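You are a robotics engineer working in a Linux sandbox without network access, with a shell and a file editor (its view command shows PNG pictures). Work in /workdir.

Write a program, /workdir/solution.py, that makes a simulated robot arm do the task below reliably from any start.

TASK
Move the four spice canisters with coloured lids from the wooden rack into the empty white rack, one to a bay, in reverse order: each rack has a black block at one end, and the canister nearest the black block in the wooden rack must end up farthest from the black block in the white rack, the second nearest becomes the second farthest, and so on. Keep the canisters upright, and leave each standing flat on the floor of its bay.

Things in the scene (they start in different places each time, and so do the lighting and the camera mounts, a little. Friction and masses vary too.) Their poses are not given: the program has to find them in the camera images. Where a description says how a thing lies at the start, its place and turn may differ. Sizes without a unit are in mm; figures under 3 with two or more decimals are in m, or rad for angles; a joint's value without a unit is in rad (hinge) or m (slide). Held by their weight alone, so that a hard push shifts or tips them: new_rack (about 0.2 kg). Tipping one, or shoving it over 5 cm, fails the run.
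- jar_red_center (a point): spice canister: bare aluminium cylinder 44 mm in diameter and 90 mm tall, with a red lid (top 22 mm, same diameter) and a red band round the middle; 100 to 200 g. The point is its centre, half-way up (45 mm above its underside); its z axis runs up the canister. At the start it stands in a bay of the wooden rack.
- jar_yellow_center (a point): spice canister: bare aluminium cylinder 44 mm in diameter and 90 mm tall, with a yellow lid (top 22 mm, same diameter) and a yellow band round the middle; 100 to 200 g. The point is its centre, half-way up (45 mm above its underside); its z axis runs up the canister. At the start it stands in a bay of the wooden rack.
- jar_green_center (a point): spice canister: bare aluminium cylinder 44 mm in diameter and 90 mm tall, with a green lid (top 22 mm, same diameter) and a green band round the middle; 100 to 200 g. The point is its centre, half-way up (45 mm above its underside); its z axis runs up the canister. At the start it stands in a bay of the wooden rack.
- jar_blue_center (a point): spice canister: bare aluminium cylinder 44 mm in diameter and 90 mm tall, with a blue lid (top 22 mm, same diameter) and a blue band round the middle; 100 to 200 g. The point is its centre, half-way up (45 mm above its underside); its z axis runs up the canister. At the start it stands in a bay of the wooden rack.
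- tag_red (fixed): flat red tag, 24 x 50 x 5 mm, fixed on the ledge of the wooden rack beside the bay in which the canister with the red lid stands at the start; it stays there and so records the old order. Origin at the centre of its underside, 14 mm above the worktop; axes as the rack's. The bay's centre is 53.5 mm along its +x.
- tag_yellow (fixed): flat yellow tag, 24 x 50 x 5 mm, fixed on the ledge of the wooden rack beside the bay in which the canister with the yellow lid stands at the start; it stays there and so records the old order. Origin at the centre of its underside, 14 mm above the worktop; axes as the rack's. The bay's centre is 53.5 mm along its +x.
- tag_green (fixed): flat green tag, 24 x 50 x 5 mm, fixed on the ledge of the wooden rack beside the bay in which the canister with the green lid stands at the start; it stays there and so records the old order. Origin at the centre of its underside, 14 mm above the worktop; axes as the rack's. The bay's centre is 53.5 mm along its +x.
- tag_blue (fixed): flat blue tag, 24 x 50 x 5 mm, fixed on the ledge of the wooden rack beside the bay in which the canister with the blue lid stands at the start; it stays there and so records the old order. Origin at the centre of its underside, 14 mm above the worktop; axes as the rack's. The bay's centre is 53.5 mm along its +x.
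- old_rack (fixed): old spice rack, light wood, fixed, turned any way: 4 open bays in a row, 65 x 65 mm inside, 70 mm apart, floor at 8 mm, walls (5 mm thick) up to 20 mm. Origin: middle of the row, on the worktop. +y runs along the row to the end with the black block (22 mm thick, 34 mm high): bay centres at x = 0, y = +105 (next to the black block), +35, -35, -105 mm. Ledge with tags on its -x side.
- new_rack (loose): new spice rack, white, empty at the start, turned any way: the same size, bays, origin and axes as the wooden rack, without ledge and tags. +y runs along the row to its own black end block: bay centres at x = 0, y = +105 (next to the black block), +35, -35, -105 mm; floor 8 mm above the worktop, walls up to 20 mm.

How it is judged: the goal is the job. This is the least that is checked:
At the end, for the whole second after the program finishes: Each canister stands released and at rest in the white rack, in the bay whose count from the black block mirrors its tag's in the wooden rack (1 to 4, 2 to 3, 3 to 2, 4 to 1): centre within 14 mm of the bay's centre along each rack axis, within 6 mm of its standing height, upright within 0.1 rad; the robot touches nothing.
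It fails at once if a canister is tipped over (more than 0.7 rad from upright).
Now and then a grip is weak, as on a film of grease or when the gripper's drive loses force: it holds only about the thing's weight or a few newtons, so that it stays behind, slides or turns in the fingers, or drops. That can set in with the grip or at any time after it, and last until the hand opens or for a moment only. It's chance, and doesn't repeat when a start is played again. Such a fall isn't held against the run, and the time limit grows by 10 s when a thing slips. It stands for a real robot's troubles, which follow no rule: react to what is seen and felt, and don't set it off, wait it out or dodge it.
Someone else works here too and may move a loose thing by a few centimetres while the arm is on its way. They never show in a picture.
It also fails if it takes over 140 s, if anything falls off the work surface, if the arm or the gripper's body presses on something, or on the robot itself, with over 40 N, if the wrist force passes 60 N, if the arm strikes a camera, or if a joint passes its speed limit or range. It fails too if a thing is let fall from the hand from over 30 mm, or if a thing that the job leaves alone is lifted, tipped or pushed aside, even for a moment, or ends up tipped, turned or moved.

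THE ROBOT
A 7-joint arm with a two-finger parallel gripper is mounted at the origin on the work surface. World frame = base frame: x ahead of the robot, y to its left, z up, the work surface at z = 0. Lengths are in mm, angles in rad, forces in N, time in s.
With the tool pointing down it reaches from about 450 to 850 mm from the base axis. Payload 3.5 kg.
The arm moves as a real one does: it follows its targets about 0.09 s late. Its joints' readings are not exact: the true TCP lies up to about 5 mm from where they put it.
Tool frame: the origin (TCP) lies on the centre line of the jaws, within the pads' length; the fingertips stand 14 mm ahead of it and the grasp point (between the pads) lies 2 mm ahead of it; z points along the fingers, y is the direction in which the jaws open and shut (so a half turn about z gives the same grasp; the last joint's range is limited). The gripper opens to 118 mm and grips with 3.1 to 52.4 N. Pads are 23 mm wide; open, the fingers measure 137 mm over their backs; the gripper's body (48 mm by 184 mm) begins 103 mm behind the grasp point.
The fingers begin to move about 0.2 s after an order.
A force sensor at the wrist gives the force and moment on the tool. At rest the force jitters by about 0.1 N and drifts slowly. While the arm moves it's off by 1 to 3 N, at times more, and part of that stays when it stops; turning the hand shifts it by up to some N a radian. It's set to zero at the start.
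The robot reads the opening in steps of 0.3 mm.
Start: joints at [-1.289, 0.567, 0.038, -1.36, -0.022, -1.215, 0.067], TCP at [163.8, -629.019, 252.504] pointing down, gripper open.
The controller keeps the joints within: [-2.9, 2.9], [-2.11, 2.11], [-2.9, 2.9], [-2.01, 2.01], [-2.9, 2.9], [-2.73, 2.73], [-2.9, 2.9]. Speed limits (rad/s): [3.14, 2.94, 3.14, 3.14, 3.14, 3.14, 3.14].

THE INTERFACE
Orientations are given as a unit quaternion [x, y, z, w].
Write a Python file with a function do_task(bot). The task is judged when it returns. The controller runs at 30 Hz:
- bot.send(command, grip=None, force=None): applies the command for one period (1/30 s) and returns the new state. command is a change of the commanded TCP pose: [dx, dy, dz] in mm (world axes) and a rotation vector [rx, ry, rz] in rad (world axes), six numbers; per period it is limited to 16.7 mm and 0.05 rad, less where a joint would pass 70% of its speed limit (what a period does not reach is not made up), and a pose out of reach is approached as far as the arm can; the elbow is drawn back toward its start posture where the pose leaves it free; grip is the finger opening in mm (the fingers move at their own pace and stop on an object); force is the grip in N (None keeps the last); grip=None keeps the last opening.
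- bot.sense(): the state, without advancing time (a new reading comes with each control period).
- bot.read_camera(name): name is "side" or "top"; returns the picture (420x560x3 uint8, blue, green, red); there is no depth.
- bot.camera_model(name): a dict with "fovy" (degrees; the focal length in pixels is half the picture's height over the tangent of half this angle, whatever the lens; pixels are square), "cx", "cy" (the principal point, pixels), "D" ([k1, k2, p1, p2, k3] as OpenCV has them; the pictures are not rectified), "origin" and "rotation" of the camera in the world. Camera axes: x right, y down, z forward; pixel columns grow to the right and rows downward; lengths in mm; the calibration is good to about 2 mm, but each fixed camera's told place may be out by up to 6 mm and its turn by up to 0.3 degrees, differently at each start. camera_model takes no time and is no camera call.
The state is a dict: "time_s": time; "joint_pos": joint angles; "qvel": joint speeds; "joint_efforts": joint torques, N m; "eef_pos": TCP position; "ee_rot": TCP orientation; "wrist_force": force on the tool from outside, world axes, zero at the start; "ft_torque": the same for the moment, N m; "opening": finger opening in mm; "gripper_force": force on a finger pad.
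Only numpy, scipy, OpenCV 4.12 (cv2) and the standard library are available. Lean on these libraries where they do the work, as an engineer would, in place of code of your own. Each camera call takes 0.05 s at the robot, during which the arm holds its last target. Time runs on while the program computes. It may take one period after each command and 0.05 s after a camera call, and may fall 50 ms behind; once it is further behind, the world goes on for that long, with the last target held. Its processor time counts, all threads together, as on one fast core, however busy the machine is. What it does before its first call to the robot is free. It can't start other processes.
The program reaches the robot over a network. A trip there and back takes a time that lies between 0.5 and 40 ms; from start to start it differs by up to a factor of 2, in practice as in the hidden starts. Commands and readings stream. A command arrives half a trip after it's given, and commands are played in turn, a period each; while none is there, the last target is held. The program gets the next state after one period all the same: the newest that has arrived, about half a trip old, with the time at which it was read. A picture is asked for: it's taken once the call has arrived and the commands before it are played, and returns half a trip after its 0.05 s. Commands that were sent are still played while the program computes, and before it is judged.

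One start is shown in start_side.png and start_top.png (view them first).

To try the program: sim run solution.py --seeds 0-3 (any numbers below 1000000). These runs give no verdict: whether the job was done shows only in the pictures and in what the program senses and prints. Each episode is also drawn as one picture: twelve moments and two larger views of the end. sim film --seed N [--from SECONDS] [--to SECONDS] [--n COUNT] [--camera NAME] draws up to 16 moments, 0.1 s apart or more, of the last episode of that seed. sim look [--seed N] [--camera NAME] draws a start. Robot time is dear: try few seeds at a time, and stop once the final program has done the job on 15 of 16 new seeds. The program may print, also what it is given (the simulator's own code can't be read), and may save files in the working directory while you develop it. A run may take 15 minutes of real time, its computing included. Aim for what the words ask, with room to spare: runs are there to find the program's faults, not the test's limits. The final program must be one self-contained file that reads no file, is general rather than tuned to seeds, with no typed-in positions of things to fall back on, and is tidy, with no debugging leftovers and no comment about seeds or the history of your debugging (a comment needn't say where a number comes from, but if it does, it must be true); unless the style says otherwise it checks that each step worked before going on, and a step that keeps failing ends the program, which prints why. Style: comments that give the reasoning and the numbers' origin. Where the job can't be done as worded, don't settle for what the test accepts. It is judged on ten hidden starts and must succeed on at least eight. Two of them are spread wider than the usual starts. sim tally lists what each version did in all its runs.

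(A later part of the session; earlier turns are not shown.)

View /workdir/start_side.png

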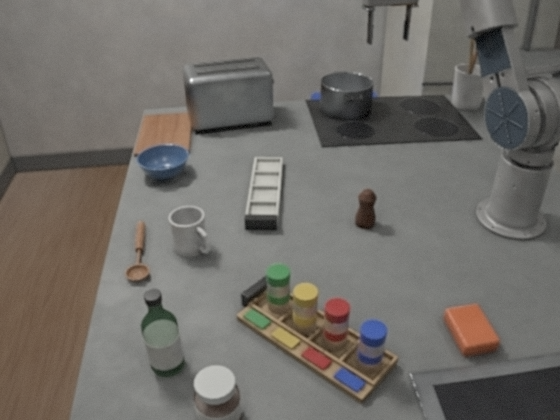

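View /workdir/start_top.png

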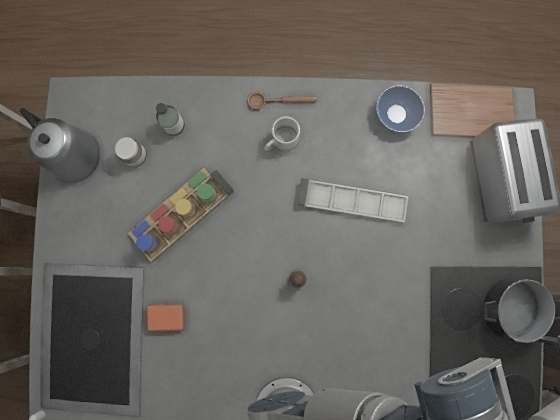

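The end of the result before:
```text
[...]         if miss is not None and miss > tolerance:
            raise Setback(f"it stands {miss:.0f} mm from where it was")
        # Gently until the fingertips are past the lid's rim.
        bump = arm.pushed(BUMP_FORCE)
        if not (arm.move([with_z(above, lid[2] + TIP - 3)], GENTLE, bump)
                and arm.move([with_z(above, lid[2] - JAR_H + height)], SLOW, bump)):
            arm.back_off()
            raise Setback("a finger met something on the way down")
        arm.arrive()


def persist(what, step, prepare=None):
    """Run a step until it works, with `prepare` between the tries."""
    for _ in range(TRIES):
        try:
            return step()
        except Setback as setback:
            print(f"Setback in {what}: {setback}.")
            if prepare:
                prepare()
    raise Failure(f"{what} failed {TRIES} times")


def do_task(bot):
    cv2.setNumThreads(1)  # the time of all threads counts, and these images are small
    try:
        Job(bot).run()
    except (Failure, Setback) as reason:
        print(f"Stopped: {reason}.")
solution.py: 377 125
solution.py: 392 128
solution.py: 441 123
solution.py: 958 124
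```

```bash
cd /workdir && sed -n 1,600p solution.py
```

```bash
cd /workdir && sed -n 600,1200p solution.py; sim tally
```

```text
"""Move four spice canisters from the wooden rack to the white rack, in reverse order.

1. Find both racks and the lids by fitting their known shapes to both cameras' pictures.
2. Make the two cameras and the arm agree. Their stated errors add up to more than the
   10.5 mm of play that a canister has in a bay, so the hand touches a lid and shows a
   finger pad to the side camera, and all the poses are adjusted together.
3. Carry each canister low, around whatever stands on the counter. Should it slip, it
   then lands between the fingers instead of toppling, and is set down and gripped anew.
4. Look at the white rack again just before lowering, and lower by feel.
5. Check the result with the arm out of view, and redo what is wrong.

Units: mm, rad, N, s. A rack pose is (x, y, yaw). A hand pose is (x, y, z, yaw, tilt):
yaw is the heading of the tool's x axis, and tilt leans the wrist toward that heading,
about the jaw axis, which stays level so that an upright canister fits at any tilt.
"""
from functools import cached_property
from itertools import product

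import cv2
import numpy as np
from scipy import ndimage, sparse
from scipy.optimize import least_squares, minimize
from scipy.sparse.csgraph import dijkstra
from scipy.spatial.transform import Rotation

# Sizes from the task description.
COLOURS = ("red", "yellow", "green", "blue")
JAR_R, JAR_H, LID_H = 22.0, 90.0, 22.0
FLOOR_Z, WALL_Z, BLOCK_Z = 8.0, 20.0, 34.0
LID_Z = FLOOR_Z + JAR_H
STANDING_LID_Z = JAR_H + np.array([0, FLOOR_Z, WALL_Z])  # on the counter, in a bay, on walls or tags
BAY_Y = np.array([105.0, 35.0, -35.0, -105.0])
RACK_HALF_WIDTH = 37.5      # half a bay and a wall
RACK_ENDS = (-142.5, 164.5)  # the last wall, and the far face of the block
BLOCK_Y = 153.5             # middle of the block
TAG_X, TAG_Z = -53.5, 19.0
TIP = 14.0                  # fingertips ahead of the TCP
PAD_HALF_WIDTH, FINGER_THICKNESS = 11.5, 9.5
BODY_BACK, BODY_HALF = 101.0, (24.0, 92.0)  # the gripper's body: behind the TCP; half sizes
FULL_OPENING = 118.0
PERIOD = 1 / 30

# Measured in the pictures.
BAND = (27.0, 47.0)         # the coloured band, above the canister's underside
PAD_LENGTH = 60.0           # of the black pad on each finger
# The pad appears this much outside the stated opening and behind the fingertip: the values
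# that best predicted where canisters came to stand.
PAD_OUT, PAD_BACK = 2.5, 1.0
LEDGE_X = -70.0             # outer edge of the wooden rack's ledge
LOW_CLUTTER_Z = 100.0       # the mug and the pepper mill are about 80 and 90 tall
BOTTLE_Z = 165.0            # the tallest thing that stands near the racks

# Arm geometry, fitted to recorded joint angles and TCP poses.
SHOULDER_Z, WRIST_BACK = 283.0, 326.0
# Shoulder to wrist is 498 with the elbow at its limit and 909 with the arm straight.
WRIST_RANGE = (515.0, 860.0)

# Working choices.
AREA = np.array([[150.0, -620.0], [950.0, 620.0]])  # the counter in front of the robot
TRAVEL_Z = BOTTLE_Z + TIP + 11  # empty hand
HOVER_Z = LID_Z + TIP + 14      # fingertips just above the lids, even when tilted
LOW_CARRY = BLOCK_Z + 5         # underside of a carried canister: clears every part of a rack
HIGH_CARRY = LOW_CLUTTER_Z + 25  # ... and, where there is no way round, canisters and clutter
# TCP above the canister's underside. The deep grip leaves the fingertips 10 above the
# walls and the most room to slide; the shallow one holds the body above the bottle.
GRIP_HEIGHTS = (36.0, 66.0)
OPENING = 62.0              # 9 of play on each side, yet hardly wider than the rack
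SKEW = 0.35                 # how far from square to a row the jaws still clear the neighbours
GRIP_FORCE = 30.0           # 15 times the heaviest canister's weight
HAND_R = 35.0               # reach of the closed fingers' corners from the canister's axis
DOORSTEP = 85.0             # from the row to where a canister and open fingers clear the rack
OUT_OF_ROW = 55.0           # ... and to where it has at least left its neighbours behind
# Speeds. The arm stops about 0.13 s late, so contact is only ever sought at a crawl.
FAST, CARRY, SLOW, GENTLE, CRAWL = 380.0, 190.0, 90.0, 35.0, 14.0
TURN_RATE = 1.2             # 80% of what the controller passes
TOUCH_FORCE, BUMP_FORCE = 4.0, 8.0  # above the 1 to 3 N by which a moving sensor is off
SOFT_TOUCH_FORCE = 1.3      # at a crawl the sensor jitters by only about 0.2
TRIES = 5

UP = np.array([0.0, 0.0, 1.0])


class Setback(Exception):
    """A step did not work, but may when it is tried again."""


class Failure(Exception):
    """The job cannot go on."""


# ---------------------------------------------------------------- geometry

def at_height(xy, z):
    xy = np.asarray(xy, float)
    return np.concatenate([xy, np.full(xy.shape[:-1] + (1,), z)], axis=-1)


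def heading(angle):
    return np.stack([np.cos(angle), np.sin(angle)], axis=-1)


def bearing(point):
    return np.arctan2(point[..., 1], point[..., 0])


def wrap(angle, period=2 * np.pi):
    return (angle + period / 2) % period - period / 2


def distance(a, b):
    return np.linalg.norm(np.asarray(a)[..., :2] - np.asarray(b)[..., :2], axis=-1)


def grid_points(xs, ys):
    return np.array(list(product(xs, ys)), float)


def to_world(rack, local):
    return rack[:2] + np.asarray(local) @ heading(rack[2] + np.array([0, np.pi / 2]))


def to_rack(rack, xy):
    return (xy - rack[:2]) @ heading(rack[2] + np.array([0, np.pi / 2])).T


def off_rack(rack, xy, left=-RACK_HALF_WIDTH):
    """Distance from a rack's footprint; zero above it."""
    local = to_rack(rack, xy)
    return distance(local, np.clip(local, (left, RACK_ENDS[0]), (RACK_HALF_WIDTH, RACK_ENDS[1])))


def hand_rotation(pose):
    return Rotation.from_euler("ZYX", [pose[3], pose[4], np.pi])


def with_z(pose, z):
    return np.r_[pose[:2], z, pose[3:]]


# ---------------------------------------------------------------- pictures

class Camera:
    """A camera model, with a correction (shift, rotation vector) to its stated pose."""

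    def __init__(self, model, correction=np.zeros(6)):
        focal = 210.0 / np.tan(np.radians(model["fovy"]) / 2)  # pictures are 420 high
        self.K = np.array([[focal, 0, model["cx"]], [0, focal, model["cy"]], [0, 0, 1]])
        self.D = np.asarray(model["D"], float)
        self.origin = model["origin"] + correction[:3]
        self.R = (Rotation.from_rotvec(correction[3:]) * Rotation.from_quat(model["rotation"])).as_matrix()

    def project(self, points):
        local = (np.reshape(points, (-1, 3)) - self.origin) @ self.R
        pixels = cv2.projectPoints(local, np.zeros(3), np.zeros(3), self.K, self.D)[0]
        return pixels.reshape(np.shape(points)[:-1] + (2,))

    def back_project(self, pixel, z):
        flat = cv2.undistortPoints(np.reshape(pixel, (1, 1, 2)).astype(float), self.K, self.D)
        ray = self.R @ np.append(flat, 1.0)
        return self.origin + ray * (z - self.origin[2]) / ray[2]

    def pixel_size(self, point):
        return np.linalg.norm(point - self.origin) / self.K[0, 0]

    def plan(self, image, z, box, step):
        """The image resampled on the level plane at z: columns run along x, rows along y."""
        corner = np.append(box[0], z) - self.origin
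        to_camera = self.R.T @ np.column_stack([[step, 0, 0], [0, step, 0], corner])
        size = tuple(int(n) for n in np.round((box[1] - box[0]) / step))
        maps = cv2.initUndistortRectifyMap(self.K, self.D, np.linalg.inv(to_camera), np.eye(3), size, cv2.CV_32FC1)
        return cv2.remap(image, *maps, cv2.INTER_LINEAR)


def disc(size):
    return cv2.getStructuringElement(cv2.MORPH_ELLIPSE, (size, size))


def blur(image, sigma):
    return cv2.GaussianBlur(image, (0, 0), sigma)


class Picture:
    """An image and its feature maps. All are ratios, so the strength of the light cancels."""

    def __init__(self, camera, image):
        self.camera = camera
        self.image = np.float32(image)

    def sample(self, feature, points):
        pixels = np.float32(self.camera.project(points)).reshape(1, -1, 2)
        return cv2.remap(feature, pixels, None, cv2.INTER_CUBIC, borderMode=cv2.BORDER_REPLICATE).ravel()

    @cached_property
    def tone(self):
        return np.log(blur(cv2.cvtColor(self.image, cv2.COLOR_BGR2GRAY), 0.6) + 10.0)

    @cached_property
    def walls(self):
        """Thin bright colourless lines, 0 to 1: the white rack's wall tops show in any light."""
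        ridge = cv2.morphologyEx(self.tone, cv2.MORPH_TOPHAT, disc(5))
        b, g, r = cv2.split(blur(self.image, 1.0))
        colourless = np.clip(2.0 - np.abs(r - b) / (g + 10.0) / 0.15, 0, 1)
        return blur(np.tanh(ridge / 0.15) * colourless, 0.7)

    @cached_property
    def chroma(self):
        """Strength of each lid colour; wood, whose green is midway between red and blue, gives 0."""
        b, g, r = cv2.split(self.image / np.median(self.image[::8, ::8]))
        maps = (np.minimum(r - g, r - 2 * g + b), np.minimum(2 * g - r - b, r - b),
                1.5 * np.minimum(g - r, g - b), b - np.maximum(g, r))
        return {colour: np.maximum(m, 0) for colour, m in zip(COLOURS, maps)}

    @cached_property
    def tint(self):
        """Colour without brightness, relative to the counter, which fills most of the middle."""
        tint = np.log(blur(self.image, 1.0) + 10.0)
        tint -= tint.mean(axis=2, keepdims=True)
        return tint - np.median(tint[140:330:4, 140:420:4], axis=(0, 1))

    @cached_property
    def lighter(self):
        """Tone above that of the counter round about."""
        return self.tone - np.float32(cv2.medianBlur(np.uint8(self.tone * 40), 71)) / 40

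    @cached_property
    def black(self):
        """0 to 1, from the tone of a shadow to that of a rack's block."""
        return np.clip((-0.2 - self.lighter) / 0.4, 0, 1)

    @cached_property
    def edges(self):
        """Outlines sharper than the counter's mottling and glare."""
        return np.hypot(cv2.Sobel(self.tone, -1, 1, 0), cv2.Sobel(self.tone, -1, 0, 1)) / 8 > 0.06

    @cached_property
    def things(self):
        """1 on whatever is neither counter nor shadow.

        Shadows are nearly colourless and at most halve the light, so a thing is coloured,
        or has a bright rim, or an outline that is lighter than the counter or nearly black.
        """
        marks = ((np.linalg.norm(self.tint, axis=2) > 0.15) | (self.walls > 0.45)
                 | (self.edges & ((self.lighter > 0.15) | (self.lighter < -0.65))))
        return cv2.morphologyEx(np.float32(marks), cv2.MORPH_CLOSE, disc(7))


def match_shapes(feature, shapes, reach, softness, covers=()):
    """Find convex shapes, a list of (pixels, value) painted in turn, within `reach` pixels.

    `covers` are the outlines of whatever hides part of them.
    Both sides are band-passed, so that outlines count and even shading does not.
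    Returns the shift in pixels and the likeness (a normalised correlation).
    """
    pixels = np.vstack([points for points, _ in shapes])
    low = np.floor(pixels.min(axis=0)).astype(int) - 7
    size = np.ceil(pixels.max(axis=0)).astype(int) + 8 - low
    fine = np.zeros(size[::-1] * 8, np.float32)  # painted 8 times too large, for sub-pixel outlines
    for points, value in [*shapes, *((cover, 0.0) for cover in covers)]:
        cv2.fillConvexPoly(fine, cv2.convexHull(np.int32(np.round((points - low + 0.5) * 8 - 0.5))), value)
    template = blur(cv2.resize(fine, tuple(size), interpolation=cv2.INTER_AREA), softness)
    window = cv2.getRectSubPix(feature, tuple(size + 2 * reach), tuple(low + (size - 1) / 2))
    template, window = (blur(image, 1.0) - blur(image, 2.5) for image in (template, window))
    response = cv2.matchTemplate(window, template, cv2.TM_CCORR)
    u, v = np.add(cv2.minMaxLoc(response[1:-1, 1:-1].copy())[3], 1)
    vertex = [(a - c) / (2 * min(a - 2 * b + c, -1e-9))
              for a, b, c in (response[v, u - 1:u + 2], response[v - 1:v + 2, u])]
    patch = window[v:v + size[1], u:u + size[0]]
    likeness = response[v, u] / (np.linalg.norm(template) * (np.linalg.norm(patch) + 0.02))
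    return np.array([u, v]) - reach + np.clip(vertex, -1, 1), likeness


# ---------------------------------------------------------------- canisters and finger pad

RIM = at_height(JAR_R * heading(np.linspace(0, 2 * np.pi, 24, endpoint=False)), 0.0)
SEEN = 0.5  # likeness: lids in plain view give 0.5 to 0.9, tags and the bowl mostly less


def sight_jar(picture, colour, lid, reach, covers=()):
    """Pixel of the lid's centre and likeness, for an upright canister within `reach` mm of `lid`."""
    camera = picture.camera

    def section(low, high):
        return camera.project(jar_solid(lid, low, high))

    # The top catches the most light. The cameras blur colour by about 1.2 pixels.
    shapes = [(section(*BAND), 0.5), (section(BAND[1], JAR_H), 0.0),
              (section(JAR_H - LID_H, JAR_H), 0.7), (section(JAR_H, JAR_H), 1.0)]
    shift, likeness = match_shapes(picture.chroma[colour], shapes, int(reach / camera.pixel_size(lid)) + 2, 1.2,
                                   [camera.project(cover) for cover in covers])
    return camera.project(lid) + shift, likeness


def lid_candidates(top, colour):
    """(lid, likeness) for the lid-sized patches of a colour anywhere on the counter, best first."""
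    step = 3.0
    plan = np.clip(top.camera.plan(top.chroma[colour], LID_Z, AREA, step) / 0.4, 0, 1)
    inside, around = disc(13), disc(29) - np.pad(disc(21), 4)  # within 20, and 32 to 44, of a centre
    score = cv2.filter2D(plan, -1, inside / inside.sum()) - cv2.filter2D(plan, -1, around / around.sum())
    rows, cols = np.nonzero((score == cv2.dilate(score, disc(7))) & (score > 0.15))
    found = []
    for i in np.argsort(-score[rows, cols])[:14]:
        # A lid may merge with its tag into one patch, and then lies well off the patch's middle.
        pixel, likeness = sight_jar(top, colour, at_height(AREA[0] + step * np.array([cols[i], rows[i]]), LID_Z), JAR_R)
        found.append((top.camera.back_project(pixel, LID_Z), likeness))
    return sorted(found, key=lambda candidate: -candidate[1])[:4]


def jar_solid(lid, low=0.0, high=JAR_H):
    """Points on the two rims of a canister's part between these heights."""
    return np.vstack([lid + RIM + UP * (h - JAR_H) for h in (low, high)])


class HandShape:
    """Corners of the gripper's parts; the near and far fingers are those from a camera."""

    def __init__(self, position, rotation, opening, camera):
        def prism(half_width, profile):
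            return position + rotation.apply([(x, near * y, z) for x in (-half_width, half_width) for y, z in profile])

        near = np.sign(rotation.apply([0, 1, 0]) @ (camera.origin - position))
        inner, outer = opening / 2, opening / 2 + FINGER_THICKNESS
        pad, tip = inner + PAD_OUT, TIP - PAD_BACK
        self.body = prism(BODY_HALF[0], list(product((-BODY_HALF[1], BODY_HALF[1]), (-BODY_BACK, -2 * BODY_BACK))))
        self.near_finger = prism(PAD_HALF_WIDTH, list(product((inner, outer), (TIP, -BODY_BACK))))
        self.far_pad = prism(PAD_HALF_WIDTH, [(-pad, tip), (-pad, tip - PAD_LENGTH)])
        # Up to a little above the pad; it tapers to about 4 at the tip.
        self.far_finger = prism(PAD_HALF_WIDTH, [(-pad, tip), (-pad - 4, tip), (-pad, TIP - 75), (-outer, TIP - 75)])


def sight_pad(picture, hand):
    """Shift in pixels, and likeness, of the black pad that faces the camera."""
    # The metal finger behind the pad is about a third as much darker than the counter.
    shapes = [(picture.camera.project(hand.far_finger), 0.3), (picture.camera.project(hand.far_pad), 1.0)]
    return match_shapes(-np.exp(picture.tone) / 100, shapes, 9, 0.8)


# ---------------------------------------------------------------- racks

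# Points in a rack's frame: along the wall tops (less the one against the block), and
# where there is no wall: around the rack and in the middle of the bays.
WALLS = ([grid_points((x,), range(-140, 141, 5)) for x in (-35, 35)]
         + [grid_points(range(-30, 31, 5), (y,)) for y in (-140, -70, 0, 70)])
WALL_POINTS = np.vstack(WALLS)
PLAIN_POINTS = np.vstack([grid_points((-47, 47), range(-140, 141, 10)), grid_points(range(-30, 31, 10), (-152,)),
                          grid_points((-12, 0, 12), np.add.outer(BAY_Y, (-12, 0, 12)).ravel())])
BLOCK_POINTS = grid_points(range(-30, 31, 10), (BLOCK_Y - 4, BLOCK_Y + 4))


def on_walls(picture, rack, points=WALL_POINTS):
    return picture.sample(picture.walls, at_height(to_world(rack, points), WALL_Z)).mean()


def wall_contrast(picture, rack, points=WALL_POINTS):
    return on_walls(picture, rack, points) - on_walls(picture, rack, PLAIN_POINTS)


def weakest_wall(picture, rack):
    """The toaster and the arm have long bright lines too, but only the rack has all six."""
    return min(wall_contrast(picture, rack, wall) for wall in WALLS)


class RackModel:
    """What the white rack should look like, as weighted points on the pictures' feature maps.

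    The long walls say nothing about the place along the row. That rests on the short cross
    walls, which therefore get extra weight, on the block, and on the lids already in the
    rack (`lids`: colour to place in the rack's frame).
    """

    def __init__(self, pictures, lids=()):
        def layer(feature, z, *parts):
            weights = np.concatenate([np.full(len(points), weight / len(points)) for points, weight in parts])
            return [feature(p) for p in pictures], z, np.vstack([points for points, _ in parts]), weights

        self.pictures = pictures
        self.layers = [
            layer(lambda p: p.walls, WALL_Z, (np.vstack(WALLS[:2]), 0.55), (np.vstack(WALLS[2:]), 0.45), (PLAIN_POINTS, -1)),
            layer(lambda p: p.black, BLOCK_Z, (BLOCK_POINTS, 0.1))]
        for colour in lids:
            inside, outside = (lids[colour] + scale * RIM[:, :2] for scale in (0.8, 1.2))
            self.layers.append(layer(lambda p: np.tanh(p.chroma[colour] / 0.4), LID_Z, (inside, 0.2), (outside, -0.2)))

    def score(self, rack, layers=slice(None)):
        return sum(picture.sample(feature, at_height(to_world(rack, points), z)) @ weights
                   for features, z, points, weights in self.layers[layers]
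                   for picture, feature in zip(self.pictures, features))

    def candidates(self, box, yaws, step):
        """For each yaw the best pose with its centre in `box`; best first."""
        half = int(170 / step)
        box = box + np.array([[-half * step], [half * step]])
        plans = [blur(sum(picture.camera.plan(feature, z, box, step) for picture, feature in zip(self.pictures, features)), 0.6)
                 for features, z, _, _ in self.layers]
        peaks = []
        for yaw in yaws:
            score = 0
            for plan, (_, _, points, weights) in zip(plans, self.layers):
                cells = np.round(to_world(np.array([0, 0, yaw]), points) / step).astype(int) + half
                stencil = np.zeros((2 * half + 1, 2 * half + 1), np.float32)
                np.add.at(stencil, (cells[:, 1], cells[:, 0]), weights)
                score = score + cv2.matchTemplate(plan, stencil, cv2.TM_CCORR)
            _, value, _, cell = cv2.minMaxLoc(score)
            peaks.append((value, *(box[0] + step * np.add(cell, half)), yaw))
        return [np.array(peak[1:]) for peak in sorted(peaks, reverse=True)]

    def refine(self, rack):
        """The sub-pixel pose, from the walls alone, which are the sharpest feature."""
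        scale = np.array([1, 1, 100.0])  # yaw as mm at the end bays
        options = {"initial_simplex": rack * scale + 2 * np.eye(4, 3), "xatol": 0.2, "fatol": 1e-3}
        return minimize(lambda pose: -self.score(pose / scale, slice(1)), rack * scale,
                        method="Nelder-Mead", options=options).x / scale

    def near(self, rack, reach, turns):
        box = rack[:2] + [[-reach], [reach]]
        return self.refine(self.candidates(box, rack[2] + np.radians(turns), 3.0)[0])


def find_white_rack(top):
    """The white rack's pose, anywhere on the counter."""
    model = RackModel([top])
    rack = max(map(model.refine, model.candidates(AREA, np.radians(range(0, 360, 2)), 3.0)[:10]),
               key=lambda pose: wall_contrast(top, pose) + 0.5 * weakest_wall(top, pose))
    if wall_contrast(top, rack) < 0.25:  # in plain view it gives 0.35 to 0.75
        raise Setback("the white rack is not in the top picture")
    return rack


def block_evidence(pictures, rack):
    """Signs that the white rack's block is at the +y end, to be compared with the other end.

    Darkness from above is not enough: glare can turn the block's top grey, and a shadow or
    the hob can lie at the other end. Its upright faces stay black, though.
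    """
    top, side = pictures

    def tones(picture, points, heights):
        return picture.sample(picture.tone, np.vstack([at_height(to_world(rack, points), z) for z in heights]))

    across = range(-30, 31, 5)
    eye = to_rack(rack, side.camera.origin[:2])
    flank = tones(side, grid_points((np.sign(eye[0]) * RACK_HALF_WIDTH,), BLOCK_Y + np.array([-5, 0, 5])), (8, 14, 20, 26))
    if eye[1] > RACK_ENDS[1]:
        face = tones(side, grid_points(across, RACK_ENDS[1:]), (12, 22))
    else:  # only the strip above the wall shows
        face = tones(side, grid_points(across, (-RACK_ENDS[0],)), ((WALL_Z + BLOCK_Z) / 2,))
    black_faces = -np.percentile(np.r_[flank, face], 30)
    black_top = -sum(np.median(tones(picture, BLOCK_POINTS, (BLOCK_Z,))) for picture in pictures) / 2
    # The wall against the block makes no bright line of its own.
    no_wall = -on_walls(top, rack, grid_points(across, (140,)))
    return black_faces + black_top + no_wall


def tag_evidence(picture, rack, order):
    """Mean strength of the right colour on the four places where the tags should be."""
    patch = grid_points((-6, 0, 6), (-15, 0, 15))
    return np.mean([picture.sample(picture.chroma[colour], at_height(to_world(rack, patch + (TAG_X, y)), TAG_Z))
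                    for colour, y in zip(order, BAY_Y)])


def turned_round(rack):
    return rack + (0, 0, np.pi)


def find_row(top):
    """The four lids that best make a row at the bays' spacing, and that row's pose, up to a half turn."""
    best = (-np.inf, None, None)
    for choice in product(*(lid_candidates(top, colour) for colour in COLOURS)):
        lids = np.array([lid for lid, _ in choice])
        centre = lids[:, :2].mean(axis=0)
        along = np.linalg.svd(lids[:, :2] - centre)[2][0]
        rack = np.append(centre, bearing(along) - np.pi / 2)
        local = to_rack(rack, lids[:, :2])
        misfit = distance(local[np.argsort(-local[:, 1])], grid_points((0,), BAY_Y)).max()
        score = sum(likeness for _, likeness in choice) - misfit / 50
        if misfit < 20 and score > best[0]:  # a canister can stand 15 off its bay's centre
            best = (score, dict(zip(COLOURS, lids)), rack)
    if best[1] is None:
        raise Setback("there is no row of four coloured lids in the top picture")
    return best[1:]


def order_from_block(rack, lids):
    return sorted(COLOURS, key=lambda colour: -to_rack(rack, lids[colour][:2])[1])


# ---------------------------------------------------------------- the arm

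def timed(waypoints, speed):
    """One pose per period through the waypoints, at one speed or at one for each leg.

    Averaging over a short time gives the ramps and rounds the corners (by about 8 mm at carrying speed).
    """
    waypoints = np.asarray(waypoints)
    steps = np.diff(waypoints, axis=0)
    durations = np.maximum(np.linalg.norm(steps[:, :3], axis=1) / speed,
                           np.linalg.norm(steps[:, 3:], axis=1) / TURN_RATE)
    times = np.r_[0, np.cumsum(durations + 1e-9)]
    ramp = np.hanning(int(np.clip(np.max(speed) / 14, 5, 15)))
    ticks = np.arange(2 - len(ramp), times[-1] / PERIOD + len(ramp) - 1) * PERIOD
    return np.column_stack([np.convolve(np.interp(ticks, times, column), ramp / ramp.sum(), "valid")
                            for column in waypoints.T])


class Arm:
    """Moves the hand through true poses, allowing for the error of the joints' readings."""

    def __init__(self, bot):
        self.bot = bot
        self.state = bot.sense()
        # Joint errors turn with the arm, so the TCP's error is kept as (outward, sideways, up).
        self.error = np.zeros(3)
        self.grip = FULL_OPENING
        self.sent = self.state["eef_pos"], Rotation.from_quat(self.state["ee_rot"])
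        self.pose = self.measured()

    @staticmethod
    def error_at(position, error):
        return Rotation.from_euler("z", bearing(position)).apply(error)

    def measured(self):
        position = self.state["eef_pos"] + self.error_at(self.state["eef_pos"], self.error)
        yaw, tilt, _ = Rotation.from_quat(self.state["ee_rot"]).as_euler("ZYX")
        # The last joint is mid-range when the tool's x axis points away from the base.
        return np.r_[position, bearing(position) + wrap(yaw - bearing(position)), tilt]

    def set_error(self, error):
        self.error = error
        self.pose = np.r_[self.sent[0] + self.error_at(self.sent[0], error), self.pose[3:]]

    def step(self, pose):
        position, rotation = pose[:3] - self.error_at(pose, self.error), hand_rotation(pose)
        command = np.r_[position - self.sent[0], (rotation * self.sent[1].inv()).as_rotvec()]
        self.state = self.bot.send(command, self.grip, GRIP_FORCE)
        self.sent, self.pose = (position, rotation), pose

    def wait(self, seconds):
        for _ in range(round(seconds / PERIOD)):
            self.step(self.pose)

    def follow(self, poses, stop=None):
        """Play the poses and let the arm catch up. False if `stop` cut it short."""
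        for pose in [*poses, *[poses[-1]] * 5]:
            self.step(pose)
            if stop and stop():
                return False
        return True

    def back_off(self):
        """After a contact: the target has run ahead of the hand, so take it back, and 1 mm up."""
        here = self.measured()
        self.follow(np.linspace(self.pose, with_z(here, here[2] + 1), 3)[1:])

    def move(self, waypoints, speed, stop=None):
        return self.follow(timed([self.pose, *waypoints], speed), stop)

    def arrive(self):
        """Make sure that the hand is where it was sent; the controller drops what it cannot do in time."""
        goal = self.pose
        for _ in range(TRIES):
            for _ in range(8):
                miss = self.measured() - goal
                if np.linalg.norm(miss[:3]) < 2.5 and np.linalg.norm(wrap(miss[3:])) < 0.02:
                    return
                self.step(goal)
            self.sent = self.state["eef_pos"], Rotation.from_quat(self.state["ee_rot"])
            self.pose = self.measured()
            self.move([goal], GENTLE)
        raise Setback(f"the hand cannot reach {goal.round(2)}")

    def travel(self, goal):
        """Take the empty hand up, round the base on an arc, and down to the goal."""
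        share = np.linspace(0, 1, 12)[:, None]
        ends = np.array([with_z(pose, max(pose[2], TRAVEL_Z)) for pose in (self.pose, goal)])
        ends[:, :2] = np.column_stack([distance(ends, (0, 0)), bearing(ends)])
        arc = (1 - share) * ends[0] + share * ends[1]
        arc[:, :2] = arc[:, :1] * heading(arc[:, 1])
        self.move([*arc, goal], FAST)
        self.arrive()

    def pushed(self, limit):
        """A test for a force beyond `limit`, counted from now because the sensor drifts."""
        rest = self.state["wrist_force"]
        return lambda: np.linalg.norm(self.state["wrist_force"] - rest) > limit

    def feel_down(self, z):
        """Crawl down to z. The TCP's height at contact, or None if there was none."""
        forces, heights = [], []

        def touching():
            forces.append(self.state["wrist_force"][2])
            heights.append(self.measured()[2])
            # Against the recent past, as the sensor drifts. A canister that slides in a weak
            # grip gives only a small step, which therefore counts if it lasts three periods.
            rise = np.subtract(forces[-3:], np.median(forces[-20:]))
            return rise[-1] > TOUCH_FORCE or rise.min() > SOFT_TOUCH_FORCE

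        if self.move([with_z(self.pose, z)], CRAWL, touching):
            return None
        self.back_off()
        return heights[-1]
```

```text
        return heights[-1]

    def set_grip(self, opening):
        """Move the fingers and wait until they stand still."""
        self.grip = opening
        self.wait(0.3)  # they start 0.2 s after the order
        for _ in range(30):
            before = self.state["opening"]
            self.wait(0.1)
            if abs(self.state["opening"] - before) < 0.5:
                return

    def holding(self):
        # A canister that is turned, or caught by the pads' edges, reads wider or narrower.
        return abs(self.state["opening"] - 2 * JAR_R) < 2.5


# ---------------------------------------------------------------- the scene

class Scene:
    """What the cameras have shown: the racks, the lids and the clutter."""

    STEP = 8.0  # cell size of the maps

    def __init__(self, bot):
        self.bot = bot
        self.models = [bot.camera_model(name) for name in ("top", "side")]
        self.cameras = [Camera(model) for model in self.models]

    def look(self, frames=1):
        return [Picture(camera, np.mean([self.bot.read_camera(name) for _ in range(frames)], axis=0, dtype=np.float32))
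                for name, camera in zip(("top", "side"), self.cameras)]

    def survey(self):
        """Find everything while the arm is still out of view, and line the cameras up on it."""
        top, side = self.first = self.look(frames=2)
        self.lids, self.old_rack = find_row(top)
        self.rack = find_white_rack(top)

        # Ties are points of known height seen by both cameras, which may disagree by some 25 mm.
        self.ties = []
        for colour, lid in self.lids.items():
            pixel, likeness = sight_jar(side, colour, lid, 22, self.jars_before(side, colour, lid))
            if likeness > SEEN:
                self.ties.append((LID_Z, top.camera.project(lid), pixel))
        self.adjust([], 0.0)

        # Which end is +y? The wooden rack's tags tell, since they lie on its -x side.
        self.rack = max((self.rack, turned_round(self.rack)), key=lambda pose: block_evidence(self.first, pose))
        self.old_rack = max((self.old_rack, turned_round(self.old_rack)),
                            key=lambda pose: tag_evidence(top, pose, order_from_block(pose, self.lids)))
        self.order = order_from_block(self.old_rack, self.lids)

        # From the side a strip of floor can pass for a wall, so the rack is sought only now, and close by.
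        from_side = RackModel([side]).near(self.rack, 15 if self.ties else 27, [0])
        if wall_contrast(side, from_side) > 0.12:
            for y in BAY_Y[[0, -1]]:
                self.ties.append((WALL_Z, *(camera.project(at_height(to_world(pose, (0, y)), WALL_Z))
                                            for camera, pose in zip(self.cameras, (self.rack, from_side)))))
        if len(self.ties) < 2:
            raise Setback("the side camera shows too little of the racks")
        self.adjust([], 0.0)

    def jars_before(self, picture, colour, lid):
        """The other canisters that stand nearer to the camera than `lid`, and so may hide it."""
        eye = picture.camera.origin
        return [jar_solid(other) for name, other in self.lids.items()
                if name != colour and distance(other, eye) < distance(lid, eye)]

    def adjust(self, pad_sightings, height_error):
        """Solve for both cameras' pose errors and the arm's error; returns the arm's.

        Each unknown is weighed against its likely size (the stated bounds over root 3),
        each measurement against its scatter: about 1 mm for a tie, half a pixel for the pad.
        """
        spread = np.r_[np.tile([3.5] * 3 + [0.003] * 3, 2), 2.5, 2.5]

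        def unpack(x):
            x = x * spread
            return Camera(self.models[0], x[:6]), Camera(self.models[1], x[6:12]), np.append(x[12:], height_error)

        def residuals(x):
            top, side, error = unpack(x)
            ties = [(top.back_project(a, z) - side.back_project(b, z))[:2] for z, a, b in self.ties]
            pads = [(side.project(point + Arm.error_at(point, error)) - pixel) / 0.5 for point, pixel in pad_sightings]
            return np.concatenate([x, *ties, *pads])

        fit = least_squares(residuals, np.zeros(14), loss="soft_l1", f_scale=2.0, xtol=1e-3)
        top, side, error = unpack(fit.x)

        def moved(point):
            return top.back_project(self.cameras[0].project(point), point[2])

        def moved_rack(rack, z):
            a, b = (moved(at_height(to_world(rack, (0, y)), z))[:2] for y in BAY_Y[[0, -1]])
            return np.append((a + b) / 2, bearing(a - b) - np.pi / 2)

        self.lids = {colour: moved(lid) for colour, lid in self.lids.items()}
        self.rack, self.old_rack = moved_rack(self.rack, WALL_Z), moved_rack(self.old_rack, LID_Z)
        self.cameras = [top, side]
        self.first[0].camera, self.first[1].camera = self.cameras
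        return error

    def map_clutter(self):
        """Distance maps to the things that are to be left alone, and to the tall ones among them."""
        def plan(picture, marks, z):
            return picture.camera.plan(blur(marks, 1.0), z, AREA, self.STEP) > 0.3

        def distances(mask):
            return ndimage.distance_transform_edt(~mask) * self.STEP - self.STEP / 2

        top, side = self.first
        rows, cols = np.indices(plan(top, top.things, 0).shape)
        self.cells = AREA[0] + self.STEP * np.stack([cols, rows], axis=-1)
        # Rub out the racks and canisters, with 12 for blur and for the wooden rack's rough pose.
        ours = np.zeros(top.things.shape, np.uint8)
        solids = [np.vstack([lid + 1.4 * RIM - UP * h for h in (0, JAR_H)]) for lid in self.lids.values()]
        for rack, left in ((self.rack, -RACK_HALF_WIDTH), (self.old_rack, LEDGE_X)):
            corners = to_world(rack, grid_points((left - 12, RACK_HALF_WIDTH + 12), np.add(RACK_ENDS, (-12, 12))))
            solids.append(np.vstack([at_height(corners, z) for z in (0, BLOCK_Z)]))
        for solid in solids:
            cv2.fillConvexPoly(ours, cv2.convexHull(np.int32(top.camera.project(solid).round())), 1)
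        things = top.things * (ours == 0)
        # One camera gives no height, so a mark counts wherever it would be at any likely height.
        self.clutter = distances(np.any([plan(top, things, z) for z in (0, 40, 80)], axis=0))
        # The bottle's dark neck is where the two cameras' lines of sight to it cross, high up.
        z = BOTTLE_Z - 20
        tints = [picture.camera.plan(picture.tint, z, AREA, self.STEP) for picture in self.first]
        self.tall = distances(plan(top, np.maximum(things, top.black * (ours == 0)), z)
                              & plan(side, np.float32(side.black > 0.9), z)
                              & (np.linalg.norm(tints[0] - tints[1], axis=2) < 0.3))

    def read(self, field, xy):
        cells = (np.asarray(xy)[..., :2] - AREA[0]) / self.STEP
        return ndimage.map_coordinates(field, [cells[..., 1].ravel(), cells[..., 0].ravel()],
                                       order=1, mode="nearest").reshape(cells.shape[:-1])

    def off_jars(self, xy, carried):
        return np.min([distance(xy, lid) for colour, lid in self.lids.items() if colour != carried], axis=0) - JAR_R

    def off_racks(self, xy):
        return np.minimum(off_rack(self.rack, xy), off_rack(self.old_rack, xy, LEDGE_X))

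    def room(self, xy, carried):
        """Distance to the nearest thing that a canister carried low could hit."""
        return np.minimum(self.read(self.clutter, xy), self.off_jars(xy, carried))

    def bay(self, colour):
        return to_world(self.rack, (0, BAY_Y[::-1][self.order.index(colour)]))

    def rack_under(self, xy):
        for rack in (self.rack, self.old_rack):
            if off_rack(rack, xy[:2]) == 0:
                return rack
        return None

    def track_rack(self, pictures, carried=None):
        """Follow the white rack, and what stands in it, if it has been moved. True if it has."""
        inside = {colour: to_rack(self.rack, lid[:2]) for colour, lid in self.lids.items()
                  if off_rack(self.rack, lid[:2]) == 0 and colour != carried}
        model = RackModel(pictures, inside)
        found = model.near(self.rack, 60, range(-24, 25, 2))
        ends = grid_points((0,), BAY_Y[[0, -1]])
        shift = distance(to_world(found, ends), to_world(self.rack, ends)).max()
        # With the arm in the way a new fit is less sure than the old one: it has to be clearly better.
        if shift < 3 or model.score(found) < model.score(self.rack) + 0.07:
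            return False
        for colour, place in inside.items():
            self.lids[colour][:2] = to_world(found, place)
        self.rack = found
        print(f"The white rack has moved by {shift:.0f} mm.")
        return True

    def jar_miss(self, side, colour, lid, arm):
        """How far from `lid` the side camera sees a canister at the hand, in mm; None if it is hidden."""
        pose = arm.measured()
        hand = HandShape(pose[:3], hand_rotation(pose), arm.state["opening"], side.camera)
        covers = [hand.near_finger, hand.body, *self.jars_before(side, colour, lid)]
        pixel, likeness = sight_jar(side, colour, lid, 45, covers)
        if likeness < 0.4:  # lower than SEEN, because the fingers shade and mirror it
            return None
        return np.linalg.norm(pixel - side.camera.project(lid)) * side.camera.pixel_size(lid)

    def locate_jar(self, pictures, colour):
        """Find a canister anew, wherever it stands. Needs the arm out of the top camera's way."""
        top, side = pictures
        found = []
        for lid, likeness in lid_candidates(top, colour):
            # The top camera gives the line of sight and the side camera the height along it.
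            # At a tag or a fallen canister it finds no lid anywhere near that height.
            pixel, from_side = sight_jar(side, colour, lid, 14, self.jars_before(side, colour, lid))
            line = np.array([top.camera.back_project(top.camera.project(lid), z) for z in STANDING_LID_Z])
            misses = distance(side.camera.project(line), pixel)
            if from_side > 0.4 and misses.min() < 3:
                found.append((likeness + from_side, tuple(line[misses.argmin()])))
            else:
                found.append((likeness, tuple(line[0 if self.rack_under(lid) is None else 1])))
        if not found or max(found)[0] < 0.6:  # more than a tag gives from above
            raise Failure(f"the {colour} canister is not standing anywhere in view")
        self.lids[colour] = np.array(max(found)[1])

    def is_home(self, colour):
        # 10.5 is all the play there is; a canister that leans on a wall has its lid further out.
        return np.abs(to_rack(self.rack, self.lids[colour][:2]) - to_rack(self.rack, self.bay(colour))).max() < 9.5

    def over_bay(self, xy):
        """Whether a canister hanging here could be down in some bay, allowing for the fingers' give."""
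        bays = grid_points((0,), BAY_Y)
        return any(np.abs(to_rack(rack, xy[:2]) - bays).max(axis=1).min() < 15 for rack in (self.rack, self.old_rack))

    def refuge(self, xy, carried):
        """The nearest bare counter that a canister can reach in a straight line while leaving the racks."""
        turns = heading(np.radians(range(0, 360, 15)))
        for reach in range(0, 161, 10):
            ways = np.linspace(np.tile(xy, (len(turns), 1)), xy + reach * turns, 8)
            off, room = self.off_racks(ways), self.room(ways, carried)
            good = ((off[-1] > JAR_R + 12) & (np.diff(np.minimum(off, JAR_R + 12), axis=0) > -0.5).all(axis=0)
                    & (room.min(axis=0) > min(HAND_R + 8, room[0, 0] - 1)) & (room[-1] > OPENING / 2 + 14))
            if good.any():
                return ways[-1, np.where(good, off[-1], 0).argmax()]
        return xy


# ---------------------------------------------------------------- planning

def plan_route(scene, colour):
    """A way for the canister to the doorstep of its bay: (points, height of its underside).

    It leaves and enters a rack square to the row, where no neighbour is in the way.
    """
    start, bay = scene.lids[colour][:2], scene.bay(colour)
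    source = scene.rack_under(start)

    def toll(xy):
        """Cost per mm: keep well away from things, off the racks, and where the arm is at ease."""
        gap = np.maximum(scene.room(xy, colour) - HAND_R, 1.0)
        radius = distance(xy, (0, 0))
        return (1 + (30 / gap) ** 2 + 3 * (scene.off_racks(xy) < JAR_R + 8)
                + (np.maximum(np.maximum(500 - radius, radius - 780), 0) / 50) ** 2)

    def doorsteps(point, rack, reaches):
        """(doorstep, cost of the way to it) on both sides of the row; a near one is second best."""
        if rack is None:
            return [(point, 0.0)]
        doors = [(point + side * reach * heading(rack[2]), reach) for side in (-1, 1) for reach in reaches]
        return [(door, toll(np.linspace(point, door, 8)[3:]).mean() * reach + 10 * (DOORSTEP - reach))
                for door, reach in doors]

    shape, cells = scene.cells.shape[:2], scene.cells.reshape(-1, 2)
    tolls, index = toll(cells), np.arange(len(cells)).reshape(shape)
    pairs = ((index[:, :-1], index[:, 1:]), (index[:-1], index[1:]),
             (index[:-1, :-1], index[1:, 1:]), (index[:-1, 1:], index[1:, :-1]))
    a, b = (np.concatenate([pair[k].ravel() for pair in pairs]) for k in (0, 1))
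    graph = sparse.csr_matrix((distance(cells[a], cells[b]) * (tolls[a] + tolls[b]) / 2, (a, b)), (len(cells),) * 2)

    options = []
    for entry, entry_cost in doorsteps(bay, scene.rack, (DOORSTEP, OUT_OF_ROW)):
        costs, towards = dijkstra(graph, False, distance(cells, entry).argmin(), return_predecessors=True)
        for way_out, exit_cost in doorsteps(start, source, (OUT_OF_ROW,)):
            nodes = [distance(cells, way_out).argmin()]
            while towards[nodes[-1]] >= 0:
                nodes.append(towards[nodes[-1]])
            line = np.vstack([np.linspace(start, way_out, 10), cells[nodes], entry])
            line = ndimage.gaussian_filter1d(np.pad(line, ((6, 6), (0, 0)), "edge"), 2.0, axis=0, truncate=3)
            whole = np.vstack([line, np.linspace(entry, bay, 10)])
            between = np.minimum(distance(whole, start), distance(whole, bay)) > RACK_HALF_WIDTH
            if np.all(scene.room(whole[between], colour) > HAND_R + 8):
                options.append((costs[nodes[0]] + entry_cost + exit_cost, line))
    if options:
        return min(options, key=lambda option: option[0])[1], LOW_CARRY
    # No way through: go over everything, on an arc round the base.
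    ends = np.array([start, bay])
    return np.linspace(*distance(ends, (0, 0)), 20)[:, None] * heading(np.linspace(*bearing(ends), 20)), HIGH_CARRY


def plan_carry(scene, colour, held=None):
    """Choose the grip for a route. Returns the grip's height and the hand poses along the route.
< truncated lines 278-325 >
...- bearing(start)) + 3 * abs(tilt)
                + (max(WRIST_RANGE[0] - stretch.min(), 0) / 18) ** 2 + (max(stretch.max() - WRIST_RANGE[1], 0) / 8) ** 2
                + 3 * (height == heights[1]))
        options.append((cost, first, last, tilt, height))

    def with_tall_things(option):
        cost, first, last, tilt, height = option
        yaw = first + (last - first) * shares
        ahead = BODY_BACK * np.sin(tilt) + body[:, 0] * np.cos(tilt)
        points = (xy[:, None] + ahead[:, None] * heading(yaw)[:, None]
                  + body[:, 1:] * heading(yaw + np.pi / 2)[:, None])
        z = undersides[:, None] + height + BODY_BACK * np.cos(tilt) - body[:, 0] * np.sin(tilt)
        overlap = np.minimum(20 - scene.read(scene.tall, points), BOTTLE_Z + 5 - z)
        return cost + max(overlap.max(), 0) / 2

    _, first, last, tilt, height = min(sorted(options)[:120], key=with_tall_things)
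    return height, np.column_stack([at_height(line, underside + height), first + (last - first) * share,
                                    np.full(len(line), tilt)])


def plan_sightings(scene, near):
    """Pairs of hand poses, best first, that show the side camera a pad against a plain ground close to `near`.

    Seen 0.7 rad off the jaw axis, the pad is hidden by neither the body nor the other finger.
    The two of a pair are mirror images, so that a bias from the finger's flank cancels.
    """
    side = scene.first[1]
    busy = np.float32(side.edges | (side.tone < np.median(side.tone) - 0.4))
    busy = blur(np.pad(busy[10:-10, 10:-10], 10, constant_values=1), 5.0)  # the picture's rim will not do either
    options = []
    for xy in near[:2] + grid_points(range(-200, 201, 40), range(-200, 201, 40)):
        if 500 < np.hypot(*xy) < 720 and scene.read(scene.tall, xy) > FULL_OPENING / 2 + 30:
            twist = wrap(bearing(side.camera.origin[:2] - xy) + np.pi / 2 - bearing(xy), np.pi)
            pair = [np.r_[xy, HOVER_Z + 10, bearing(xy) + twist + skew, 0] for skew in (-0.7, 0.7)]
            pads = np.vstack([HandShape(pose[:3], hand_rotation(pose), FULL_OPENING, side.camera).far_pad for pose in pair])
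            options.append((distance(xy, near) + 2000 * side.sample(busy, pads).mean(), pair))
    return [pair for _, pair in sorted(options, key=lambda option: option[0])]


# ---------------------------------------------------------------- the job

class Delivery:
    """One canister, from closing the fingers on it until it stands again."""

    def __init__(self, arm, scene, colour, tolerance):
        self.arm, self.scene, self.colour, self.tolerance = arm, scene, colour, tolerance
        self.bay_blocked = False
        # Read while the hand is still empty: closing on a standing canister loads the sensor.
        self.empty_force = arm.state["wrist_force"]
        arm.set_grip(0.0)
        # The jaws centre the canister between them, but not along the pads or in height.
        pose, lid = arm.measured(), scene.lids[colour]
        self.ahead = (lid[:2] - pose[:2]) @ heading(pose[3])
        self.height = pose[2] - (lid[2] - JAR_H)

    def run(self, route):
        """Stand the canister in its bay or, after a setback, somewhere safe."""
        if not self.arm.holding():
            raise Setback(f"the fingers closed to {self.arm.state['opening']:.0f} mm")
        try:
            self.lift(route[0])
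            if self.look():
                route = plan_carry(self.scene, self.colour, (*route[0, 3:], self.height))[1]
            self.carry(route, CARRY)
            self.place()
        except Setback:
            self.set_down()
            raise

    def look(self):
        """Check the hold, since the opening does not show sliding. True if the white rack has moved."""
        pictures = self.scene.look()
        moved = self.scene.track_rack(pictures, self.colour)
        pose = self.arm.measured()
        lid = at_height(pose[:2] + self.ahead * heading(pose[3]), pose[2] - self.height + JAR_H)
        miss = self.scene.jar_miss(pictures[1], self.colour, lid, self.arm)
        if not self.arm.holding() or (miss is not None and miss > self.tolerance):
            raise Setback("it slipped in the fingers")
        return moved

    def lift(self, pose):
        """Go straight up; only a pull counts as a snag, as the floor may still be pushing."""
        arm = self.arm
        if not arm.move([pose], SLOW, lambda: arm.state["wrist_force"][2] < self.empty_force[2] - 2 * BUMP_FORCE):
            arm.back_off()
            raise Setback("it is stuck")

    def carry(self, waypoints, speed):
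        """Move on the level, and stop at a bump, at a change of opening, or when the weight goes."""
        arm = self.arm
        lightness = 1.0  # the least that a canister weighs
        while True:
            bump, rest, forces = arm.pushed(BUMP_FORCE), arm.state["wrist_force"][2], []

            def trouble():
                forces.append(arm.state["wrist_force"][2] - rest)
                return bump() or not arm.holding() or sum(forces[-6:]) / 6 > lightness

            # Slowly at first: if it has stayed behind in its bay after all, it meets the wall there.
            speeds = np.where(distance(waypoints, self.scene.lids[self.colour]) < 22, 1.5 * GENTLE, speed)
            if arm.move(waypoints, speeds, trouble):
                return arm.arrive()
            if bump():
                arm.back_off()
                raise Setback("it bumped into something")
            # The moving sensor's error is as large as the weight, so the camera has the last word.
            arm.wait(0.2)
            self.look()
            lightness *= 1.5
            waypoints = waypoints[distance(waypoints, arm.pose).argmin():]

    def place(self):
        """Look on the doorstep and again above the bay, as the rack may be moved at any time; then lower."""
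        arm, scene = self.arm, self.scene
        z, tilt = arm.pose[[2, 4]]
        for _ in range(TRIES):
            if not self.look() and self.bay_blocked:
                # Gripping it anew beside the rack cancels whatever made it miss.
                raise Setback("it met something above the floor of its bay")
            turn = wrap(scene.rack[2] + np.pi / 2 - arm.pose[3], np.pi)
            yaw = arm.pose[3] + turn - np.clip(turn, -SKEW, SKEW)
            above = np.r_[scene.bay(self.colour) - self.ahead * heading(yaw), z, yaw, tilt]
            if distance(arm.pose, above) > 1:
                self.bay_blocked = False
                self.carry(above[None], SLOW)
            elif self.lower():
                return
            else:
                self.bay_blocked = True
                self.lift(above)
        raise Setback("the white rack does not stay put")

    def lower(self):
        """True if the canister came to rest at the floor's height, False if nearer that of a wall's top."""
        arm = self.arm
        if not arm.move([with_z(arm.pose, WALL_Z + 8 + self.height)], SLOW, arm.pushed(TOUCH_FORCE)):
            arm.back_off()
            return False
        contact = arm.feel_down(FLOOR_Z - 5 + self.height)
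        if contact is None:
            raise Setback("no floor was felt under it")
        return contact - self.height < (FLOOR_Z + WALL_Z) / 2

    def set_down(self):
        """Stand a badly held canister where it is, if that is a bay, or else on the nearest bare counter.

        It may hang low or rest on a wall, so it is only ever moved away from the racks, and slowly.
        """
        arm, scene = self.arm, self.scene
        if arm.state["opening"] < JAR_R:
            return  # it is gone
        if self.bay_blocked or not scene.over_bay(arm.pose):
            spot = scene.refuge(arm.pose[:2], self.colour)
            if not arm.move([np.r_[spot, arm.pose[2:]]], GENTLE, arm.pushed(BUMP_FORCE)):
                arm.back_off()
        ground = 0.0 if scene.rack_under(arm.pose) is None else FLOOR_Z
        # Feel all the way down, but keep the fingertips above the walls.
        arm.feel_down(max(ground + self.height - 3, WALL_Z + TIP + 5))


class Job:
    def __init__(self, bot):
        self.arm = Arm(bot)
        self.scene = Scene(bot)
        self.attempts = dict.fromkeys(COLOURS, 0)

    def run(self):
        scene = self.scene
        persist("finding the racks", scene.survey)
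        print("Order from the block in the wooden rack:", ", ".join(scene.order))
        scene.map_clutter()
        self.calibrate()
        for _ in range(TRIES):
            # Nearest the side camera first, so that no neighbour hides the one being lifted.
            for colour in sorted(COLOURS, key=lambda c: distance(scene.lids[c], scene.cameras[1].origin)):
                persist(f"moving the {colour} canister", lambda: self.transfer(colour),
                        lambda: self.look_again(scene.lids[colour], [colour]))
            self.look_again(scene.rack, COLOURS)
            if all(scene.is_home(colour) for colour in COLOURS):
                worst = max(distance(scene.lids[colour], scene.bay(colour)) for colour in COLOURS)
                print(f"All four canisters stand in their bays, within {worst:.1f} mm of the centres.")
                return
        raise Failure("the canisters keep ending up outside their bays")

    def calibrate(self):
        """Tie the arm to the cameras, with the pad seen near each rack and the height taken by touch.

        The side camera alone cannot tell a hand that is too high from one that is too far off.
        """
        arm, scene = self.arm, self.scene
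        sightings = []
        for rack in (scene.rack, scene.old_rack):
            pairs = iter(plan_sightings(scene, rack)[::3])
            sightings += persist("sighting the finger pad", lambda: self.show_pad(next(pairs, None)))
        arm.set_error(scene.adjust(sightings, 0.0))
        height_error = persist("touching a lid", self.touch_lid, lambda: self.look_again(scene.old_rack, COLOURS))
        arm.set_error(scene.adjust(sightings, height_error))

    def show_pad(self, poses):
        """For each pose: where the joints put a corner of the pad, and the pixel at which it is seen."""
        arm = self.arm
        if poses is None:
            raise Failure("there is no free place at which to show the hand to the side camera")
        arm.travel(poses[0])
        sightings = []
        for pose in poses:
            if pose is not poses[0]:
                arm.move([pose], SLOW)
            arm.wait(0.1)
            side = self.scene.look()[1]
            hand = HandShape(arm.state["eef_pos"], Rotation.from_quat(arm.state["ee_rot"]), FULL_OPENING, side.camera)
            shift, likeness = sight_pad(side, hand)
            if likeness < SEEN:
                raise Setback("the pad does not stand out")
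            sightings.append((hand.far_pad[0], side.camera.project(hand.far_pad[0]) + shift))
        return sightings

    def touch_lid(self):
        """The error of the arm's height, from the closed fingertips on a lid."""
        arm = self.arm
        lid = min(self.scene.lids.values(), key=lambda lid: abs(np.hypot(*lid[:2]) - 600))
        arm.grip = 0.0
        arm.travel(np.r_[lid[:2], LID_Z + TIP + 9, arm.pose[3], 0])
        contact = arm.feel_down(LID_Z + TIP - 8)  # the arm is out by 5 at most
        arm.move([with_z(arm.pose, HOVER_Z)], SLOW)
        if contact is None:
            raise Setback("the fingertips met no lid")
        return arm.error[2] + LID_Z + TIP - contact

    def look_again(self, target, colours):
        """Swing the arm to the other side of the counter and find the rack and these canisters anew."""
        side = -0.8 if bearing(target) > 0 else 0.8
        self.arm.travel(np.r_[560 * heading(side), TRAVEL_Z + 30, side, 0])
        pictures = self.scene.look()
        self.scene.track_rack(pictures)
        for colour in colours:
            self.scene.locate_jar(pictures, colour)

    def transfer(self, colour):
        """Move one canister, unless it is in its bay; the hand ends open and above the lids."""
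        arm, scene = self.arm, self.scene
        if scene.is_home(colour):
            return
        height, route = plan_carry(scene, colour)
        # The side camera places a standing canister within about 3, a held one within about 5.
        # The tolerance grows with each attempt, so that a poor view cannot hold the job up for good.
        tolerance = 5 + 1.5 * self.attempts[colour]
        self.attempts[colour] += 1
        try:
            self.approach(colour, height, route[0], tolerance)
            Delivery(arm, scene, colour, tolerance + 2).run(route)
        finally:
            if arm.grip != OPENING:
                arm.set_grip(OPENING)
                scene.lids[colour] = at_height(arm.pose[:2], LID_Z)
            arm.move([with_z(arm.pose, max(arm.pose[2], HOVER_Z))], CARRY)

    def approach(self, colour, height, above, tolerance):
        """Bring the open fingers down round the canister, after a last check that it is still there."""
        arm, lid = self.arm, self.scene.lids[colour]
        arm.grip = OPENING
        arm.travel(with_z(above, HOVER_Z + max(lid[2] - LID_Z, 0)))
        miss = self.scene.jar_miss(self.scene.look()[1], colour, lid, arm)
        if miss is not None and miss > tolerance:
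            raise Setback(f"it stands {miss:.0f} mm from where it was")
        # Gently until the fingertips are past the lid's rim.
        bump = arm.pushed(BUMP_FORCE)
        if not (arm.move([with_z(above, lid[2] + TIP - 3)], GENTLE, bump)
                and arm.move([with_z(above, lid[2] - JAR_H + height)], SLOW, bump)):
            arm.back_off()
            raise Setback("a finger met something on the way down")
        arm.arrive()


def persist(what, step, prepare=None):
    """Run a step until it works, with `prepare` between the tries."""
    for _ in range(TRIES):
version 1, dev/probe.py: 4 runs, on seeds 0-3; peak wrist force 0 N, highest fall 0 mm, largest shift of a thing to be left alone 0 mm
version 2, dev/probe2.py: 1 runs, on seeds 0; peak wrist force 1 N, highest fall 0 mm, largest shift of a thing to be left alone 0 mm
version 3, dev/probe.py: 12 runs, on seeds 4-15; peak wrist force 0 N, highest fall 0 mm, largest shift of a thing to be left alone 0 mm
version 4, dev/run.py: 1 runs, on seeds 4; peak wrist force 29 N, highest fall 0 mm, largest shift of a thing to be left alone 0 mm
version 5, dev/run.py: 3 runs, on seeds 0-2; peak wrist force 29 N, highest fall 0 mm, largest shift of a thing to be left alone 0 mm
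version 6, dev/run.py: 4 runs, on seeds 3,7,11,14; peak wrist force 30 N, highest fall 0 mm, largest shift of a thing to be left alone 0 mm
version 7, dev/run.py: 1 runs, on seeds 5; peak wrist force 39 N, highest fall 23 mm, largest shift of a thing to be left alone 0 mm
version 8, dev/run.py: 1 runs, on seeds 6; peak wrist force 28 N, highest fall 13 mm, largest shift of a thing to be left alone 0 mm
The program as it stands hasn't run.
```

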